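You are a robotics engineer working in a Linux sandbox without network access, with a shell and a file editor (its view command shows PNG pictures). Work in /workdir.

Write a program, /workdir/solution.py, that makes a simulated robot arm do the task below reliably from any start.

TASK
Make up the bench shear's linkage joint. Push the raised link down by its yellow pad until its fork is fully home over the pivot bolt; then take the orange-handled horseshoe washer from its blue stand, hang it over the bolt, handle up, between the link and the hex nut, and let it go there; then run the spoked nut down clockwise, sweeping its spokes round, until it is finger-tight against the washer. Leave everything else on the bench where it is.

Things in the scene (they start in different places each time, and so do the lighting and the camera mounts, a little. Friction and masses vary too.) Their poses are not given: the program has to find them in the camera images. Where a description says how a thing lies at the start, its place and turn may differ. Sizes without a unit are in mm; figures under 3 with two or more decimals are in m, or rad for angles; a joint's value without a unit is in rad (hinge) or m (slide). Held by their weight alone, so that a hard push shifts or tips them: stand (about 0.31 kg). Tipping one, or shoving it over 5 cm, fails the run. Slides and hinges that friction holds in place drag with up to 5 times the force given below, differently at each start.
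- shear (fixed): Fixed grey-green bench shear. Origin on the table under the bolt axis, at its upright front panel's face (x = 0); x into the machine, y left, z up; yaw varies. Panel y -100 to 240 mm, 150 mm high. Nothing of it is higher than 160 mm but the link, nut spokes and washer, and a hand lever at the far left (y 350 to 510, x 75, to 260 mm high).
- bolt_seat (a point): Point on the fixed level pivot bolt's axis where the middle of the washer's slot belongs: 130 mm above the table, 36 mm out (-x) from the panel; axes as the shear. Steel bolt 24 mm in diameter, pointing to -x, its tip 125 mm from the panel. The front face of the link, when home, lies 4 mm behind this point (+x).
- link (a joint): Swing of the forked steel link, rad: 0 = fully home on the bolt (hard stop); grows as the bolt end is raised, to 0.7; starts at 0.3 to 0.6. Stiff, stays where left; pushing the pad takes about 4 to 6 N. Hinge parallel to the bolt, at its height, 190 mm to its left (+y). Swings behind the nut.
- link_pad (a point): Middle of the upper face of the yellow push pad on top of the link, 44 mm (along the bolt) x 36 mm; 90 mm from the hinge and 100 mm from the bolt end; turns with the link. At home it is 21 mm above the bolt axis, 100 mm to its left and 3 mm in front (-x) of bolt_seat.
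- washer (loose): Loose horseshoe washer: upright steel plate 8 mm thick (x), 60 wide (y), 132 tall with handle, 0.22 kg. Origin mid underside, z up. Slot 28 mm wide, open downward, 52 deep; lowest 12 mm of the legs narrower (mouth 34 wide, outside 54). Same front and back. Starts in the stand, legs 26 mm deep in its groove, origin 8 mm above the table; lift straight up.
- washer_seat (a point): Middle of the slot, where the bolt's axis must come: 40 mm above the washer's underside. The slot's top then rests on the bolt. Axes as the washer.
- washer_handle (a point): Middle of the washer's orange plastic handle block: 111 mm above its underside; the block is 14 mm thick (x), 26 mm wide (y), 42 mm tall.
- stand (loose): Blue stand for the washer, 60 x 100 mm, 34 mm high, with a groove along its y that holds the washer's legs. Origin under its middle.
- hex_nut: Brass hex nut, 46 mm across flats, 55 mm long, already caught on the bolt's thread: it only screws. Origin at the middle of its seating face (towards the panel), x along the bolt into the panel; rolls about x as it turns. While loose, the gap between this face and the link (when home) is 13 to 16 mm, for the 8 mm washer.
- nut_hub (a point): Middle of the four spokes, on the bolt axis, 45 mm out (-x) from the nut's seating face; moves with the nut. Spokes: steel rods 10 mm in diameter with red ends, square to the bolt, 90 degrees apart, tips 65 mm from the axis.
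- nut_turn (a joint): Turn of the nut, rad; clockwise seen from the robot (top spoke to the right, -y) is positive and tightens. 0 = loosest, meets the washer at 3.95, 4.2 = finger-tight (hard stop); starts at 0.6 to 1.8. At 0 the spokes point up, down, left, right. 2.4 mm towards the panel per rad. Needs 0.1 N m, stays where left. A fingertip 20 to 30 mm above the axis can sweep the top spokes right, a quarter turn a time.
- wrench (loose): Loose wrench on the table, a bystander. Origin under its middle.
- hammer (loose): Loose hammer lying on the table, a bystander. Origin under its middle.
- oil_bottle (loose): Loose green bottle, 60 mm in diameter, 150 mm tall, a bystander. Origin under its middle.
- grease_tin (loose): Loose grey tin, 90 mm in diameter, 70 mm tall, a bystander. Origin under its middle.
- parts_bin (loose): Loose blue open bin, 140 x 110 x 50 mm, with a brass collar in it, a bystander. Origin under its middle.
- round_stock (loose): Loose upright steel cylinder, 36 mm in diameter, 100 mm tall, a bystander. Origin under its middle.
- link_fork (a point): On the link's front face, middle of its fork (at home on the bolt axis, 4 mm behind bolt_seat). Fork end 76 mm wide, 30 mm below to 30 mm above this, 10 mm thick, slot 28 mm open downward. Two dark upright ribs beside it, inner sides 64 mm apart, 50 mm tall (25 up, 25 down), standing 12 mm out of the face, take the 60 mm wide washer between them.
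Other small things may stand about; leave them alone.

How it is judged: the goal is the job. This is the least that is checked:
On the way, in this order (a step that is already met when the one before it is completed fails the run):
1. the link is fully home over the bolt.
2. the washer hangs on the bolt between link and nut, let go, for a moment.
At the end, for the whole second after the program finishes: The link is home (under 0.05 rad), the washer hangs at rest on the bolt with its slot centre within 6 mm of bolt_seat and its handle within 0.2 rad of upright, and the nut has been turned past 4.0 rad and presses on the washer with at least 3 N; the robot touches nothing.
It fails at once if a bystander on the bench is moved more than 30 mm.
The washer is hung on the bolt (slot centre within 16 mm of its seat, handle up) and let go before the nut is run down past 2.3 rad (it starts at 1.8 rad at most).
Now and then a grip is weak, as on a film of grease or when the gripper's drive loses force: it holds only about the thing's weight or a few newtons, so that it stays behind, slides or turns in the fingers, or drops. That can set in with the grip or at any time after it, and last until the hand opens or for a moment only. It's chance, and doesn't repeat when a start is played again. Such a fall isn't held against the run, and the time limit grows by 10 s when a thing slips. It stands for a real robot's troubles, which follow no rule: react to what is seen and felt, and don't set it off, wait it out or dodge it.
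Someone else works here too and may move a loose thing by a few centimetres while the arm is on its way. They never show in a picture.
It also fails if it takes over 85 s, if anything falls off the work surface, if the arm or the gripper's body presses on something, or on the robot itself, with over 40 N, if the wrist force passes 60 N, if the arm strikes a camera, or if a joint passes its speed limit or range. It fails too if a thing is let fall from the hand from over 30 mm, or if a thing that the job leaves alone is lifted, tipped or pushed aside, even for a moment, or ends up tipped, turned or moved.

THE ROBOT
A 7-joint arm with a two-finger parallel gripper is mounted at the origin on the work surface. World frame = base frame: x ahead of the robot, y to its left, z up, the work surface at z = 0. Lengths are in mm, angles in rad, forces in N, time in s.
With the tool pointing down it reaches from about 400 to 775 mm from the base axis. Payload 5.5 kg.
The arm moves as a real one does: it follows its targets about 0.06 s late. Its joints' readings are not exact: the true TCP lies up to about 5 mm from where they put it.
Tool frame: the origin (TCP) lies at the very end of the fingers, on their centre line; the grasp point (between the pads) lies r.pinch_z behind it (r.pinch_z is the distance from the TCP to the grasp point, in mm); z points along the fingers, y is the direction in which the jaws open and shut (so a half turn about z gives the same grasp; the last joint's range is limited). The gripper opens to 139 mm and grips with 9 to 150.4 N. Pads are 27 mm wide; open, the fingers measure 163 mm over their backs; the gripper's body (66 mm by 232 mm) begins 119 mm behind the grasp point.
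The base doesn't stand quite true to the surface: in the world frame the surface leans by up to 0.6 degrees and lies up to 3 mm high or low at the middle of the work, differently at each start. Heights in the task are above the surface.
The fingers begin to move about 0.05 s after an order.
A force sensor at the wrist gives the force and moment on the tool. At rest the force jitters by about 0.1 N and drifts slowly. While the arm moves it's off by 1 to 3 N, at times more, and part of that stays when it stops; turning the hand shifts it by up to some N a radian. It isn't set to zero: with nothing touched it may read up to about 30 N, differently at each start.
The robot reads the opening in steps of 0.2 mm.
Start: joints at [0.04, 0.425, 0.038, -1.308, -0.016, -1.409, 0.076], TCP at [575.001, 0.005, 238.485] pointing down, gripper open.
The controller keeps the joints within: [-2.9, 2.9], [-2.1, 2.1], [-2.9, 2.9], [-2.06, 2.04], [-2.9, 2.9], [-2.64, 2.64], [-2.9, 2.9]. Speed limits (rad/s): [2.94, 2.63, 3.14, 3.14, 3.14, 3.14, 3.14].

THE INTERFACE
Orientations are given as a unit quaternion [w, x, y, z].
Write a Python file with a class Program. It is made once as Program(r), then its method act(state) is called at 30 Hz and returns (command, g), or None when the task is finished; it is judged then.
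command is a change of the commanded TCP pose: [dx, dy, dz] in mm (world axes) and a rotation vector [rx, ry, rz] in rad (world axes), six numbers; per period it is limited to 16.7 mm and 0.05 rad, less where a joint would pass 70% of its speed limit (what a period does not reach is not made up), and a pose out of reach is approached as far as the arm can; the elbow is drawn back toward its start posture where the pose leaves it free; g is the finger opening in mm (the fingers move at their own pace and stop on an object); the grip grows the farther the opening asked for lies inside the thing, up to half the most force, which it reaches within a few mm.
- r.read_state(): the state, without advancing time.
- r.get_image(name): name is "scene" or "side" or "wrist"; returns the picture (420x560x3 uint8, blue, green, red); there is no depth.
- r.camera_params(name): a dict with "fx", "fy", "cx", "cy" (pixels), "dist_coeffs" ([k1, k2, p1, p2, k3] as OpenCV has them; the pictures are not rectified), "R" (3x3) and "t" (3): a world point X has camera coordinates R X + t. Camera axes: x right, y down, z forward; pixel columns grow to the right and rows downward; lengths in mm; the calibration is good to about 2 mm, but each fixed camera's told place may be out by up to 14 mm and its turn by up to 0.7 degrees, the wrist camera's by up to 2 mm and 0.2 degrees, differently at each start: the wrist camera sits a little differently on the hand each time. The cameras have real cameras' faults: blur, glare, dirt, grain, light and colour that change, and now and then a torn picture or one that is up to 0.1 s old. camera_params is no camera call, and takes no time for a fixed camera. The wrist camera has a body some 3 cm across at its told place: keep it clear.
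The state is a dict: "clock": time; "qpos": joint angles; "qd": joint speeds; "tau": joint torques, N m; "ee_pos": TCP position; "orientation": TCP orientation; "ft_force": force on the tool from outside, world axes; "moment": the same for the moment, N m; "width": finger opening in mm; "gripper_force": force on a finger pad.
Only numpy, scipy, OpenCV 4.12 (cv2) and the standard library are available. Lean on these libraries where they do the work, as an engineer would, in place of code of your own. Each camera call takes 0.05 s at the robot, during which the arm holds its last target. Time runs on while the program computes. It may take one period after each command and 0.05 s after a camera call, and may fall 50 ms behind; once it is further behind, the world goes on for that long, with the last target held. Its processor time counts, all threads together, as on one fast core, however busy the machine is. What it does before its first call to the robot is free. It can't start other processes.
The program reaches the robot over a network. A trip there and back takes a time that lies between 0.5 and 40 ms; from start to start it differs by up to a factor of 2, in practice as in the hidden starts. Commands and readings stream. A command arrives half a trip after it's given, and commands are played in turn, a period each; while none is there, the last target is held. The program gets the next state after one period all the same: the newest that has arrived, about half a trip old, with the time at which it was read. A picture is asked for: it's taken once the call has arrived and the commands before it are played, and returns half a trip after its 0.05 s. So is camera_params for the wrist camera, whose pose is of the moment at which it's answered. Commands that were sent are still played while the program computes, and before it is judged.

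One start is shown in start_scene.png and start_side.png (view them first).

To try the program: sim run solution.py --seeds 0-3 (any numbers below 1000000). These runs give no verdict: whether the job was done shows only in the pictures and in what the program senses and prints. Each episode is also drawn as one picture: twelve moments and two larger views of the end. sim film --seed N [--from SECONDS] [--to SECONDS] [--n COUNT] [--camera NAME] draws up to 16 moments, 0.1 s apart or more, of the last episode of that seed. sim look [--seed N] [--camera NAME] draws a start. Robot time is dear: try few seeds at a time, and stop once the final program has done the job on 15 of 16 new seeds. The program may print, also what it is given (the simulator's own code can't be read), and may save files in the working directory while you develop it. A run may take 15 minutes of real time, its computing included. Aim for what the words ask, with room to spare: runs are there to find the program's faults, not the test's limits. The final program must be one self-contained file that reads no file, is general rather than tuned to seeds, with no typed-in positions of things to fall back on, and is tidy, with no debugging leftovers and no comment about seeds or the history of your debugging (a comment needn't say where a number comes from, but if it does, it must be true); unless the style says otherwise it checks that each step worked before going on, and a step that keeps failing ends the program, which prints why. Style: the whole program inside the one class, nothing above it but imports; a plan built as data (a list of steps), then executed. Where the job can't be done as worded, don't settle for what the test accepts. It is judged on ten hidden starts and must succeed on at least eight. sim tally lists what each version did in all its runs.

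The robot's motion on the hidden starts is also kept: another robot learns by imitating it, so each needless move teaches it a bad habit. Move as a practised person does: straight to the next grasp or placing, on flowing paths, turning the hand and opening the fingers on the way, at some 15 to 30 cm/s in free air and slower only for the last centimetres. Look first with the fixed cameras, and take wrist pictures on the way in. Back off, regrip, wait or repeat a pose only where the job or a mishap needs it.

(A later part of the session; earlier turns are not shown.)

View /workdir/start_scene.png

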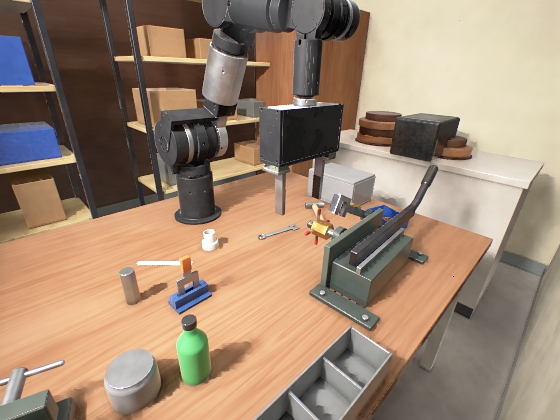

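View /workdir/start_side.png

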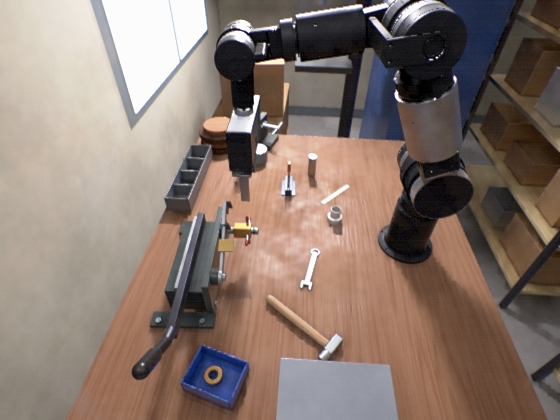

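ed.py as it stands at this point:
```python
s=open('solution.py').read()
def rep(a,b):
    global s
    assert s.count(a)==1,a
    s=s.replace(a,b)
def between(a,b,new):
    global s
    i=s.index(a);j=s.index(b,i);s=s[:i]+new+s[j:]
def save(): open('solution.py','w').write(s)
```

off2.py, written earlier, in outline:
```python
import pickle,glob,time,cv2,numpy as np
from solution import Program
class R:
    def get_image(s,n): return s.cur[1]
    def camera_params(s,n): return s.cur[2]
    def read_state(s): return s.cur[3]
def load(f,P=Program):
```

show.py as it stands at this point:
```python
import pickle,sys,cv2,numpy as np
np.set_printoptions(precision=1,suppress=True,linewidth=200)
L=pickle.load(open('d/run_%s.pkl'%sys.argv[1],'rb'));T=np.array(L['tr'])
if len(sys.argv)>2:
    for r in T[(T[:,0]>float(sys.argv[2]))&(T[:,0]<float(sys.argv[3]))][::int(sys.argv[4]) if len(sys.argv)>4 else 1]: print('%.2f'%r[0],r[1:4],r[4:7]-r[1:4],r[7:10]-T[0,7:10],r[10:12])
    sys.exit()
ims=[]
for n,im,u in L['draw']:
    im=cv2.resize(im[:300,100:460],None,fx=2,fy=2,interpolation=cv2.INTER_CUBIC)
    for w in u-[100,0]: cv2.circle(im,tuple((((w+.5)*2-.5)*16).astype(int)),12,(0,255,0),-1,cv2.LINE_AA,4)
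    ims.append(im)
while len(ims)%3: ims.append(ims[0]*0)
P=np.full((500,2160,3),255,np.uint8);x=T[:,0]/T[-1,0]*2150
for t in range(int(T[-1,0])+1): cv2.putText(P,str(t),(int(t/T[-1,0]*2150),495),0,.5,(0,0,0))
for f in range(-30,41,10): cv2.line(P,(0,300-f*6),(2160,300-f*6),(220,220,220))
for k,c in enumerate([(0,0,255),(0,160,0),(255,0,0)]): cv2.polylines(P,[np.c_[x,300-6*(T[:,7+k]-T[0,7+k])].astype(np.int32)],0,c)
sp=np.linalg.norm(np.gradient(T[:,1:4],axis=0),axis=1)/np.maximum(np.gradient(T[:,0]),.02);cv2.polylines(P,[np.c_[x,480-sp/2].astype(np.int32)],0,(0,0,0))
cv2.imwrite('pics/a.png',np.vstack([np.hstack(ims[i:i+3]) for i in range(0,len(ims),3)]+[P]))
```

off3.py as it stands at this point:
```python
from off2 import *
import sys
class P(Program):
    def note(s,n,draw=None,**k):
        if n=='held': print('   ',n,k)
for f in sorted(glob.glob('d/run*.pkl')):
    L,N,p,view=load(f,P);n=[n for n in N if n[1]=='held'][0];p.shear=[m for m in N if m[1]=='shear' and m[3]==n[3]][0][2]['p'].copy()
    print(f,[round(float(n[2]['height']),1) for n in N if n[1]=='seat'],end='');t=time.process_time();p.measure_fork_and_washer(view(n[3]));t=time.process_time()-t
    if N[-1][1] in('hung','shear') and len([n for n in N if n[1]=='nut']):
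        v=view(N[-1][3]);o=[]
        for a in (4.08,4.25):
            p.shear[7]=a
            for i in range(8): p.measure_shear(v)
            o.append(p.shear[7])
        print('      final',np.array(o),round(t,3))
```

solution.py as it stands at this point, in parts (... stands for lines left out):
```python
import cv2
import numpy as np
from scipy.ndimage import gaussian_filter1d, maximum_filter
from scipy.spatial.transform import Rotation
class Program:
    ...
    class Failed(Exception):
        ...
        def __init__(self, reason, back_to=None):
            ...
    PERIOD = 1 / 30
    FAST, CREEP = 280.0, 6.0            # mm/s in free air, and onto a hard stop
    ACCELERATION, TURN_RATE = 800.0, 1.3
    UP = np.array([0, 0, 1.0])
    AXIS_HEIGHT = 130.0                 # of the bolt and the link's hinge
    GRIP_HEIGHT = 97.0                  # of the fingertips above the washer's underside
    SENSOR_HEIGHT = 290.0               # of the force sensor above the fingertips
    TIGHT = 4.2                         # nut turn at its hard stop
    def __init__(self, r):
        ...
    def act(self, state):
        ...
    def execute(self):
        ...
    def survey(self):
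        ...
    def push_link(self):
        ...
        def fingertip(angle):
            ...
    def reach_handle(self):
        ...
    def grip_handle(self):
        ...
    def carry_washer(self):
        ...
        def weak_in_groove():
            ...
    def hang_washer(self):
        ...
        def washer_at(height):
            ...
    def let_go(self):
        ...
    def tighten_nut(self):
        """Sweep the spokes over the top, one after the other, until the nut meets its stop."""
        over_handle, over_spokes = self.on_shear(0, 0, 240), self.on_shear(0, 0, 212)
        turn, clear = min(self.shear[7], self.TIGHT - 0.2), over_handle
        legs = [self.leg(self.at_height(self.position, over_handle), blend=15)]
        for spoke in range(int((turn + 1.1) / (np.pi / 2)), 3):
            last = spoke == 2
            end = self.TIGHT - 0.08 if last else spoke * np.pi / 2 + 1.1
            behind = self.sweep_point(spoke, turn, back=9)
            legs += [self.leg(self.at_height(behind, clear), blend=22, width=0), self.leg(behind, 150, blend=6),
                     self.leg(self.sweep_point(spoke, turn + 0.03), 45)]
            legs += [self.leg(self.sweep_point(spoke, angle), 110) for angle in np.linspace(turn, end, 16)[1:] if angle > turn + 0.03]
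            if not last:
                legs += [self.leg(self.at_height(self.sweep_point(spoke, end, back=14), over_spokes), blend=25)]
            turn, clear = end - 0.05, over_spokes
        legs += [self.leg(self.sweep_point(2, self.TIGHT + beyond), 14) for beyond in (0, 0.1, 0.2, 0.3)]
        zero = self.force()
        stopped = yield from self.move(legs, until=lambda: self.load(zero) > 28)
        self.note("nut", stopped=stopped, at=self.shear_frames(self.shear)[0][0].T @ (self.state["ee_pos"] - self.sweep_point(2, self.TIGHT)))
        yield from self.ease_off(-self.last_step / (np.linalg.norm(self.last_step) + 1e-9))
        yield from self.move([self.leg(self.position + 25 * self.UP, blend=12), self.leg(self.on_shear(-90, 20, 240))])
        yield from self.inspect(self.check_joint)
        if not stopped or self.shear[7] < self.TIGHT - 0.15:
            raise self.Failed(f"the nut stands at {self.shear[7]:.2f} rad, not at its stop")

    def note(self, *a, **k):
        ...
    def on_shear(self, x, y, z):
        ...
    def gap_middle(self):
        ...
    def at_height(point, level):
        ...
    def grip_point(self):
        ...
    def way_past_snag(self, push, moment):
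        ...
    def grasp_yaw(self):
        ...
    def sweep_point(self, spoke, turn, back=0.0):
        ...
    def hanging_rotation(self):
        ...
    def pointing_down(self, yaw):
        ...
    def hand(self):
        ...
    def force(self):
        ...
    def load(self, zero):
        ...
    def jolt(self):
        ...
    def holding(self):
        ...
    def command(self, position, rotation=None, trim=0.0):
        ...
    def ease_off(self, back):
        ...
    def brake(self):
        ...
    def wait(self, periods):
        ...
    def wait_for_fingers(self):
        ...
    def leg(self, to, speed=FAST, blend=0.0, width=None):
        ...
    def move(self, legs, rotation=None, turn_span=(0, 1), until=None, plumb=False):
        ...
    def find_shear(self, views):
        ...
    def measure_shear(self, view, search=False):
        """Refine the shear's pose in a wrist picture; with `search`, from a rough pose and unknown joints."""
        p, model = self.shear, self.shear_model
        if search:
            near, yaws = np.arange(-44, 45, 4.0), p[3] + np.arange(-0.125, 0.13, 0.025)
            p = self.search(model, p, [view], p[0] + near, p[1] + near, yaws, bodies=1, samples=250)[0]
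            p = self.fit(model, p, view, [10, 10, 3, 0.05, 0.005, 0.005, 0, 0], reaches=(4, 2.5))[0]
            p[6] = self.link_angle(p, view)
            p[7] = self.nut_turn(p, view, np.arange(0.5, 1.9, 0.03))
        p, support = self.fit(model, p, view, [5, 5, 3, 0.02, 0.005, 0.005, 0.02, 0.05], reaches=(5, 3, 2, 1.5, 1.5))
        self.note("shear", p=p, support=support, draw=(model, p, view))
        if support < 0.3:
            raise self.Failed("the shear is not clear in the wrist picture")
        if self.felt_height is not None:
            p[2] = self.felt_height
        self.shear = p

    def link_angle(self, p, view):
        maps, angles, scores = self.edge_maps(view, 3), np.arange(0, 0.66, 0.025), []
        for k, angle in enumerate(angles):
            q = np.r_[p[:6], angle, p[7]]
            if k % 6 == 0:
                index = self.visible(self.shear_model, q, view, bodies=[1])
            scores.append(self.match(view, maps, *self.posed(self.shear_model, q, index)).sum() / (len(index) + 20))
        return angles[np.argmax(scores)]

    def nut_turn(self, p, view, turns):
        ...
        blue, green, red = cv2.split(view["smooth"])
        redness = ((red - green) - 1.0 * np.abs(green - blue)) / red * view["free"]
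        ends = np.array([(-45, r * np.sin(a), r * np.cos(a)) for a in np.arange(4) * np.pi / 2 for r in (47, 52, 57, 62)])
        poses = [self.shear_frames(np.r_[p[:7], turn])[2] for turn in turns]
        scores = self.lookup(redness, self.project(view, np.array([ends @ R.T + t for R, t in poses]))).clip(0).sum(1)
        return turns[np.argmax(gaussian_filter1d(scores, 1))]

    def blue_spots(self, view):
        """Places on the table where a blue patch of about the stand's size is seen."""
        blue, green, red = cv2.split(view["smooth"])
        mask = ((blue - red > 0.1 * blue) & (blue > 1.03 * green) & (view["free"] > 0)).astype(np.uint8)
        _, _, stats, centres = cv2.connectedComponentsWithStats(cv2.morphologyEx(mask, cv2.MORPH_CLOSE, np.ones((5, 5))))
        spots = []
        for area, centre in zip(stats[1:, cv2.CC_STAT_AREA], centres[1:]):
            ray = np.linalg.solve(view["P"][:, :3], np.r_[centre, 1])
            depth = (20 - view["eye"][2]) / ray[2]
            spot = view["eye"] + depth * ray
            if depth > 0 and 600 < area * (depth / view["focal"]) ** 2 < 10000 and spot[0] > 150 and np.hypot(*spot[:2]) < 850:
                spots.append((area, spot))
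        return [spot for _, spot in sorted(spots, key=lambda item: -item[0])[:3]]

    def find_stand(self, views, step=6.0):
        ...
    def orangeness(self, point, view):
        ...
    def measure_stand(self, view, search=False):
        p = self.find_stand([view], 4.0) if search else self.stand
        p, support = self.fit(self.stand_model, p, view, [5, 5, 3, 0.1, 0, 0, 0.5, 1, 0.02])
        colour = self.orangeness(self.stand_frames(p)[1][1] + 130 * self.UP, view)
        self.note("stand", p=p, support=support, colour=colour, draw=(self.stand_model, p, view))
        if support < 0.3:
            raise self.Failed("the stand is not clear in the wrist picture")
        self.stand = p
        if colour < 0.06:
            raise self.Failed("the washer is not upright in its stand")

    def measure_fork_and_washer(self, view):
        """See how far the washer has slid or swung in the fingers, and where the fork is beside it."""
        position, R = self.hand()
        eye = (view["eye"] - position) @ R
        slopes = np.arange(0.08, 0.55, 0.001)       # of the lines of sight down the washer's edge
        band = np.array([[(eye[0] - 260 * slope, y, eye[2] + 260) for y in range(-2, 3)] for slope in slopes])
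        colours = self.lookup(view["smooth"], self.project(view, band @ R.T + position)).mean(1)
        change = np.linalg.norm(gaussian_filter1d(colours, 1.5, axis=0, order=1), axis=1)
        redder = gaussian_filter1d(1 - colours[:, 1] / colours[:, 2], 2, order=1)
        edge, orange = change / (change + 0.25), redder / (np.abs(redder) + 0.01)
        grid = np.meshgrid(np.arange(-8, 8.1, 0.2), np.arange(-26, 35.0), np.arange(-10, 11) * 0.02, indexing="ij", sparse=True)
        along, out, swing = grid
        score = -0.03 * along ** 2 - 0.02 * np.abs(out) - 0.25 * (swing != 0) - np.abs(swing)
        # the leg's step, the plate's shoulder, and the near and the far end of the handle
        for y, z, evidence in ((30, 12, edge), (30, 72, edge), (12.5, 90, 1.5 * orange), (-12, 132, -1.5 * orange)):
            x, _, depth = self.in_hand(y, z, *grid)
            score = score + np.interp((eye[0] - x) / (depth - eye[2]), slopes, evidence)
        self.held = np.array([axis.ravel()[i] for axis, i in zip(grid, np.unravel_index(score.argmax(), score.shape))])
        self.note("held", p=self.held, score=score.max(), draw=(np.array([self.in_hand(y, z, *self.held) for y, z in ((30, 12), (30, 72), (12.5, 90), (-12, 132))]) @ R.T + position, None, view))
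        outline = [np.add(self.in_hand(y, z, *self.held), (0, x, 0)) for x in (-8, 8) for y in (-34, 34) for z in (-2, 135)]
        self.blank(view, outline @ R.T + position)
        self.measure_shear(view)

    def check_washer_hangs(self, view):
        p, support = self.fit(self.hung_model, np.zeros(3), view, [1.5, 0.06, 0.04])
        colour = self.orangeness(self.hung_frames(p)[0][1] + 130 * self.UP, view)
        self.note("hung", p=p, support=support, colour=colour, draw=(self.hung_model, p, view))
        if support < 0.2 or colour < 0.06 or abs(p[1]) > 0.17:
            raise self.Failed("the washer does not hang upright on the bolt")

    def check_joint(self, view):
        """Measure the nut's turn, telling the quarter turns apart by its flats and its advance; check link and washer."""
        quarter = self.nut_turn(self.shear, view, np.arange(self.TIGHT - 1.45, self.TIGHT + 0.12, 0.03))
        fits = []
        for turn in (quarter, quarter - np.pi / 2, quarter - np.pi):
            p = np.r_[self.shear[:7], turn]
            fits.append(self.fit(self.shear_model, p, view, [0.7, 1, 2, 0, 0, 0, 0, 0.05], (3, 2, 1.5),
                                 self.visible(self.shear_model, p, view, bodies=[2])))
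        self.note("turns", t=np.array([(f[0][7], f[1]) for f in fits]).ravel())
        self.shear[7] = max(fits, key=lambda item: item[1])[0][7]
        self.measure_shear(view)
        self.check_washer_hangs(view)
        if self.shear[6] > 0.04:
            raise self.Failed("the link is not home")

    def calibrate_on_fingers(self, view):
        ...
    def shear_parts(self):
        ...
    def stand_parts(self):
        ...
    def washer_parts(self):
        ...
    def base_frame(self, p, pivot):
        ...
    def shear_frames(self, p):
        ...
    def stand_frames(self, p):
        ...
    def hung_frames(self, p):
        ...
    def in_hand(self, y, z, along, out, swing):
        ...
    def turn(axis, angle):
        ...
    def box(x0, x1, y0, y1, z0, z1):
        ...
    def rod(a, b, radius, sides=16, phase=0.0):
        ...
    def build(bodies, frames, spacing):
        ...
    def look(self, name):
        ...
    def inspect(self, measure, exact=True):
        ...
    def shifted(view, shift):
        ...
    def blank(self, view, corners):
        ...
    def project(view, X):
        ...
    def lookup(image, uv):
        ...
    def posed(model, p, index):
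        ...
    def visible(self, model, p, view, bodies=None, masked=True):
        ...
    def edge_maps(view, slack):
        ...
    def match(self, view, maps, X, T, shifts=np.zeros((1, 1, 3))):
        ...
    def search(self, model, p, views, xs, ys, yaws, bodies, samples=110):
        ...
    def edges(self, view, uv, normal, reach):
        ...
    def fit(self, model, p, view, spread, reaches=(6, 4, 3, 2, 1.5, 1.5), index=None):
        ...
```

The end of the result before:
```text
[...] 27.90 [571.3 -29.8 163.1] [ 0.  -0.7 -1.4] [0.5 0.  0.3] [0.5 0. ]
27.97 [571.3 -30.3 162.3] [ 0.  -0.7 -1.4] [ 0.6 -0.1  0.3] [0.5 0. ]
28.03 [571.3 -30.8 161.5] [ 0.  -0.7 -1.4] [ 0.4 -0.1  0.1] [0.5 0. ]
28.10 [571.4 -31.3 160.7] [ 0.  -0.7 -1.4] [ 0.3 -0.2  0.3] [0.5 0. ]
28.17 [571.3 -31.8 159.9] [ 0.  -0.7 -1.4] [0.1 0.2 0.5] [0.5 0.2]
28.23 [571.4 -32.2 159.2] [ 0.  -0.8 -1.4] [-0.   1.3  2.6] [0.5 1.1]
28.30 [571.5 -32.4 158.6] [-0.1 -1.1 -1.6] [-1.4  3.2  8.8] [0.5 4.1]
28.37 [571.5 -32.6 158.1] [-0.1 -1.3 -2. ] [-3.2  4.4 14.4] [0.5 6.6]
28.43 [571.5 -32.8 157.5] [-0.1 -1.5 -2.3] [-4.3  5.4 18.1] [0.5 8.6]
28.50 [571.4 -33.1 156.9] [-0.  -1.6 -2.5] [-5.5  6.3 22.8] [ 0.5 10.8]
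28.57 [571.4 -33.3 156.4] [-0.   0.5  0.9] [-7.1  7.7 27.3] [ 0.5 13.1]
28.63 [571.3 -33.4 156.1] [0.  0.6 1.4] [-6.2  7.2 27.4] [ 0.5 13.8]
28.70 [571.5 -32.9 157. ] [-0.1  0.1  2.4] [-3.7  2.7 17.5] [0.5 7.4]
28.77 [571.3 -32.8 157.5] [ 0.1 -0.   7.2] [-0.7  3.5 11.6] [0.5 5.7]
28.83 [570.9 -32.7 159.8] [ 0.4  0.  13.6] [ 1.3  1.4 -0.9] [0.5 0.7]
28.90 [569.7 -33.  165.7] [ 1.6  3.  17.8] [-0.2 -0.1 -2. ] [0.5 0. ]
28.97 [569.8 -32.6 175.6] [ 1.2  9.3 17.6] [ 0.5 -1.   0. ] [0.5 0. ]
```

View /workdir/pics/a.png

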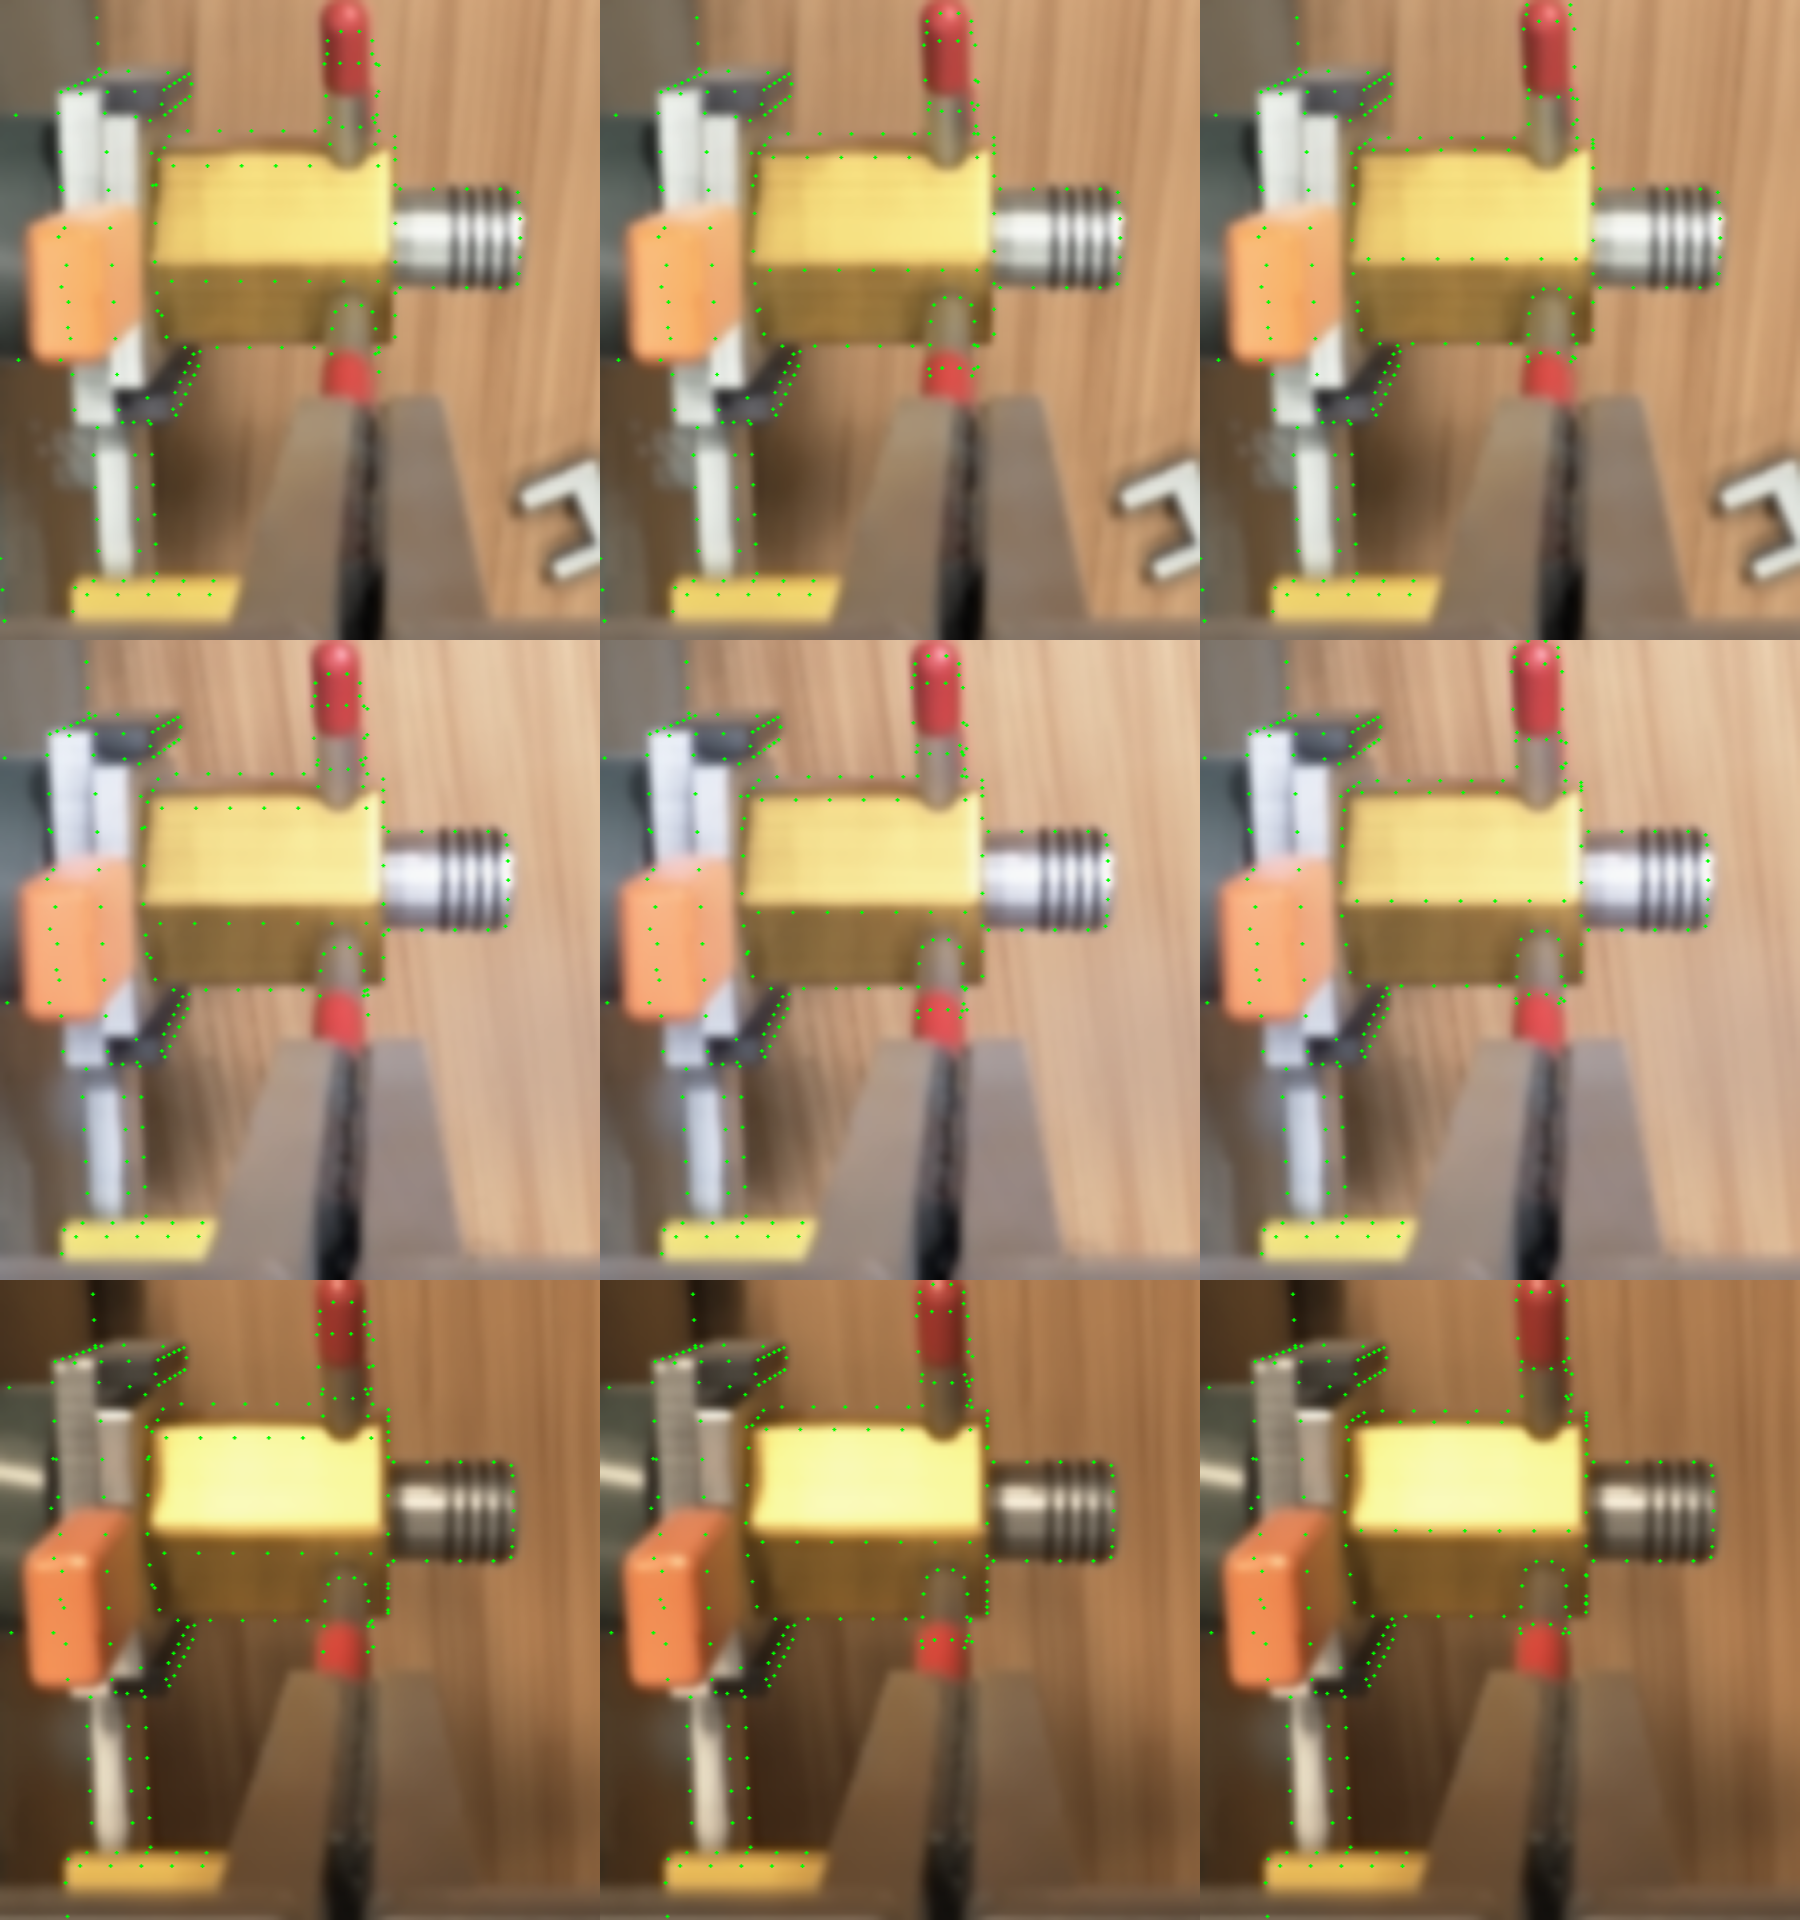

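```bash
cd /workdir; python3 - <<'E'
from ed import *
between("    def link_angle","    def blue_spots",'''    def joint_angle(self, p, view, body, angles):
        """The angle of the link (body 1) or the nut (body 2): the best matches are fitted, and the best fit wins."""
        model, maps, spread = self.shear_model, self.edge_maps(view, 3), np.array([0.7, 0.7, 1, 0, 0, 0, 0, 0])
        spread[5 + body] = 2 * (angles[1] - angles[0])
        poses = np.tile(p, (len(angles), 1))
        poses[:, 5 + body] = angles
        seen = [self.visible(model, q, view, [body]) for q in poses[np.arange(2, len(poses) + 2, 5).clip(0, len(poses) - 1)]]
        scores = np.array([(self.match(view, maps, *self.posed(model, q, seen[k // 5])) * model["weight"][seen[k // 5]]).sum()
                           for k, q in enumerate(poses)])
        peaks = np.flatnonzero(scores == maximum_filter(scores, 5))
        fits = [self.fit(model, q, view, spread, (2.5, 1.5, 1.5), self.visible(model, q, view, [body]))
                for q in poses[peaks[np.argsort(-scores[peaks])[:3]]]]
        self.note("joint", f=[(round(f[0][5 + body], 2), round(f[1], 2)) for f in fits])
        return max(fits, key=lambda item: item[1])[0][5 + body]

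''')
rep("self.link_angle(p, view)","self.joint_angle(p, view, 1, np.arange(0, 0.66, 0.025))")
rep("self.nut_turn(p, view, np.arange(0.5, 1.9, 0.03))","self.joint_angle(p, view, 2, np.arange(0.55, 1.9, 0.05))")
between('        """Measure the nut\'s turn, telling',"        self.measure_shear(view)\n        self.check_washer","""        \"\"\"Measure the nut's turn, and check that link and washer are still in place.\"\"\"
        self.shear[7] = self.joint_angle(self.shear, view, 2, np.arange(self.shear[7] - 0.1, self.TIGHT + 0.1, 0.05))
""")
rep("range(int((turn + 1.1) / (np.pi / 2)), 3)","range(min(int((turn + 1.1) / (np.pi / 2)), 2), 3)")
rep("if support < 0.2 or colour < 0.06 or abs(p[1]) > 0.17:","if support < 0.25 and colour < 0.08 or abs(p[1]) > 0.17:")
rep("if colour < 0.06:","if colour < 0.04:")
save()
E
cat > off3.py <<'E'
from off2 import *
class P(Program):
    def note(s,n,draw=None,**k):
        if n=='joint': print('   ',[(float(a),b) for a,b in k['f']],end='')
for f in sorted(glob.glob('d/run*.pkl')):
    L,N,p,view=load(f,P);S=[n for n in N if n[1]=='shear'];p.shear=S[0][2]['p'].copy()
    print(f,S[1][2]['p'][6:],end='');t=time.process_time();p.measure_shear(view(S[1][3]),True);print(' %.2f'%(time.process_time()-t))
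    a=p.shear[7];p.shear=S[2][2]['p'].copy();p.shear[7]=a
    v=view(S[-1][3]);t=time.process_time();print('       end',end='')
    p.check_joint(v);print(' %.2f'%(time.process_time()-t),p.shear[6:])
E
OMP_NUM_THREADS=1 python3 off3.py; python3 show.py 125054
```

View /workdir/pics/a.png

```text
d/run_123845.pkl [0.   1.28]    [(0.45, 0.74), (0.19, 0.15)]    [(1.34, 0.65), (0.54, 0.25), (1.86, 0.17)] 0.23
       end    [(4.26, 0.52), (3.34, 0.05), (3.94, 0.29)] 0.14 [0.   4.25]
d/run_123976.pkl [0.   1.74]    [(0.51, 0.55), (0.23, 0.16)]    [(1.71, 0.64), (0.58, 0.19), (1.08, 0.14)] 0.22
       end    [(4.17, 0.71), (3.71, 0.3), (3.17, 0.24)] 0.12 [0.   4.16]
d/run_124149.pkl [0.   0.75]    [(0.44, 0.72), (0.66, 0.19), (0.16, 0.2)]    [(0.76, 0.82), (1.8, 0.37), (1.38, 0.16)] 0.23
       end    [(4.21, 0.8), (3.28, 0.14), (2.17, 0.18)] 0.15 [0.   4.21]
d/run_124428.pkl [0.   1.67]    [(0.39, 0.68), (0.65, 0.23), (0.1, 0.14)]    [(1.65, 0.59), (0.58, 0.36)] 0.32
       end    [(4.18, 0.73), (3.22, 0.25), (3.62, 0.28)] 0.22 [0.   4.18]
d/run_124618.pkl [0.   0.77]    [(0.45, 0.71), (0.66, 0.19), (0.16, 0.18)]    [(0.77, 0.71), (1.79, 0.35)] 0.36
       end    [(4.19, 0.7), (3.12, 0.41), (3.48, 0.31)] 0.23 [0.   4.17]
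d/run_125054.pkl [0.  1.3]    [(0.6, 0.55), (0.35, 0.13), (0.03, 0.12)]    [(1.34, 0.46), (0.53, 0.15)] 0.31
       end    [(4.3, 0.25), (3.16, 0.19), (2.2, 0.18)] 0.21 [-0.    4.28]
d/run_125324.pkl [0.   1.11]    [(0.39, 0.63), (0.65, 0.18), (0.11, 0.15)]    [(1.12, 0.65), (1.52, 0.28)] 0.33
       end    [(4.2, 0.43), (3.95, 0.27), (3.57, 0.17)] 0.20 [-0.   4.2]
d/run_125525.pkl [0.   0.86]    [(0.44, 0.67), (0.66, 0.23), (0.2, 0.2)]    [(0.79, 0.54), (1.8, 0.33)] 0.31
       end    [(4.13, 0.55), (3.69, 0.27), (3.17, 0.31)] 0.22 [0.   4.13]
d/run_125940.pkl [0.   1.25]    [(0.5, 0.69), (0.29, 0.18)]    [(1.21, 0.53), (0.66, 0.16)] 0.29
       end    [(4.17, 0.62), (3.12, 0.36), (3.48, 0.15)] 0.19 [0.   4.16]
d/run_126027.pkl [0.   1.75]    [(0.39, 0.36), (0.64, 0.19), (0.1, 0.19)]    [(1.68, 0.24), (0.55, 0.19)] 0.31
       end    [(4.16, 0.67), (3.11, 0.38), (2.07, 0.39)] 0.20 [0.   4.15]
d/run_126138.pkl [0.   1.49]    [(0.46, 0.64), (0.26, 0.18), (0.65, 0.13)]    [(1.51, 0.57), (0.51, 0.27)] 0.28
       end    [(4.27, 0.4), (3.36, 0.08), (2.23, 0.19)] 0.19 [0.01 4.26]
d/run_126218.pkl [0.   1.08]    [(0.31, 0.65), (0.58, 0.24), (0.06, 0.17)]    [(1.08, 0.61), (1.83, 0.33)] 0.29
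       end    [(4.23, 0.59), (3.87, 0.27), (3.73, 0.26)] 0.20 [0.   4.22]
d/run_126314.pkl [0.   1.67]    [(0.56, 0.54), (0.36, 0.16), (0.29, 0.12)]    [(1.69, 0.46), (0.59, 0.38), (1.04, 0.24)] 0.30
       end    [(4.21, 0.42), (3.18, 0.25), (3.59, 0.09)] 0.18 [0.   4.21]
d/run_126341.pkl [0.   1.04]    [(0.47, 0.64), (0.26, 0.19)]    [(1.06, 0.66), (1.87, 0.23), (1.65, 0.22)] 0.32
       end    [(4.21, 0.72), (3.3, 0.09), (3.93, 0.31)] 0.18 [0.  4.2]
d/run_126696.pkl [0.   1.11]    [(0.34, 0.8), (0.6, 0.23), (0.09, 0.15)]    [(1.13, 0.59), (1.74, 0.29), (1.57, 0.32)] 0.32
       end    [(4.25, 0.62), (3.18, 0.28), (3.56, 0.3)] 0.21 [0.   4.24]
d/run_127202.pkl [0.   1.07]    [(0.39, 0.74), (0.66, 0.21), (0.1, 0.2)]    [(1.07, 0.52), (1.54, 0.28)] 0.34
       end    [(4.22, 0.57), (3.18, 0.29), (3.48, 0.2)] 0.20 [-0.    4.21]
d/run_127339.pkl [0.   1.74]    [(0.32, 0.68), (0.6, 0.19), (0.05, 0.19)]    [(1.72, 0.69), (0.63, 0.34), (1.17, 0.19)] 0.30
       end    [(4.18, 0.7), (3.12, 0.41), (2.08, 0.43)] 0.21 [0.   4.16]
d/run_127742.pkl [0.   1.58]    [(0.43, 0.71), (0.65, 0.22), (0.09, 0.2)]    [(1.57, 0.64), (0.56, 0.31)] 0.29
       end    [(4.21, 0.64), (3.25, 0.15), (3.78, 0.25)] 0.17 [0.01 4.21]
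```

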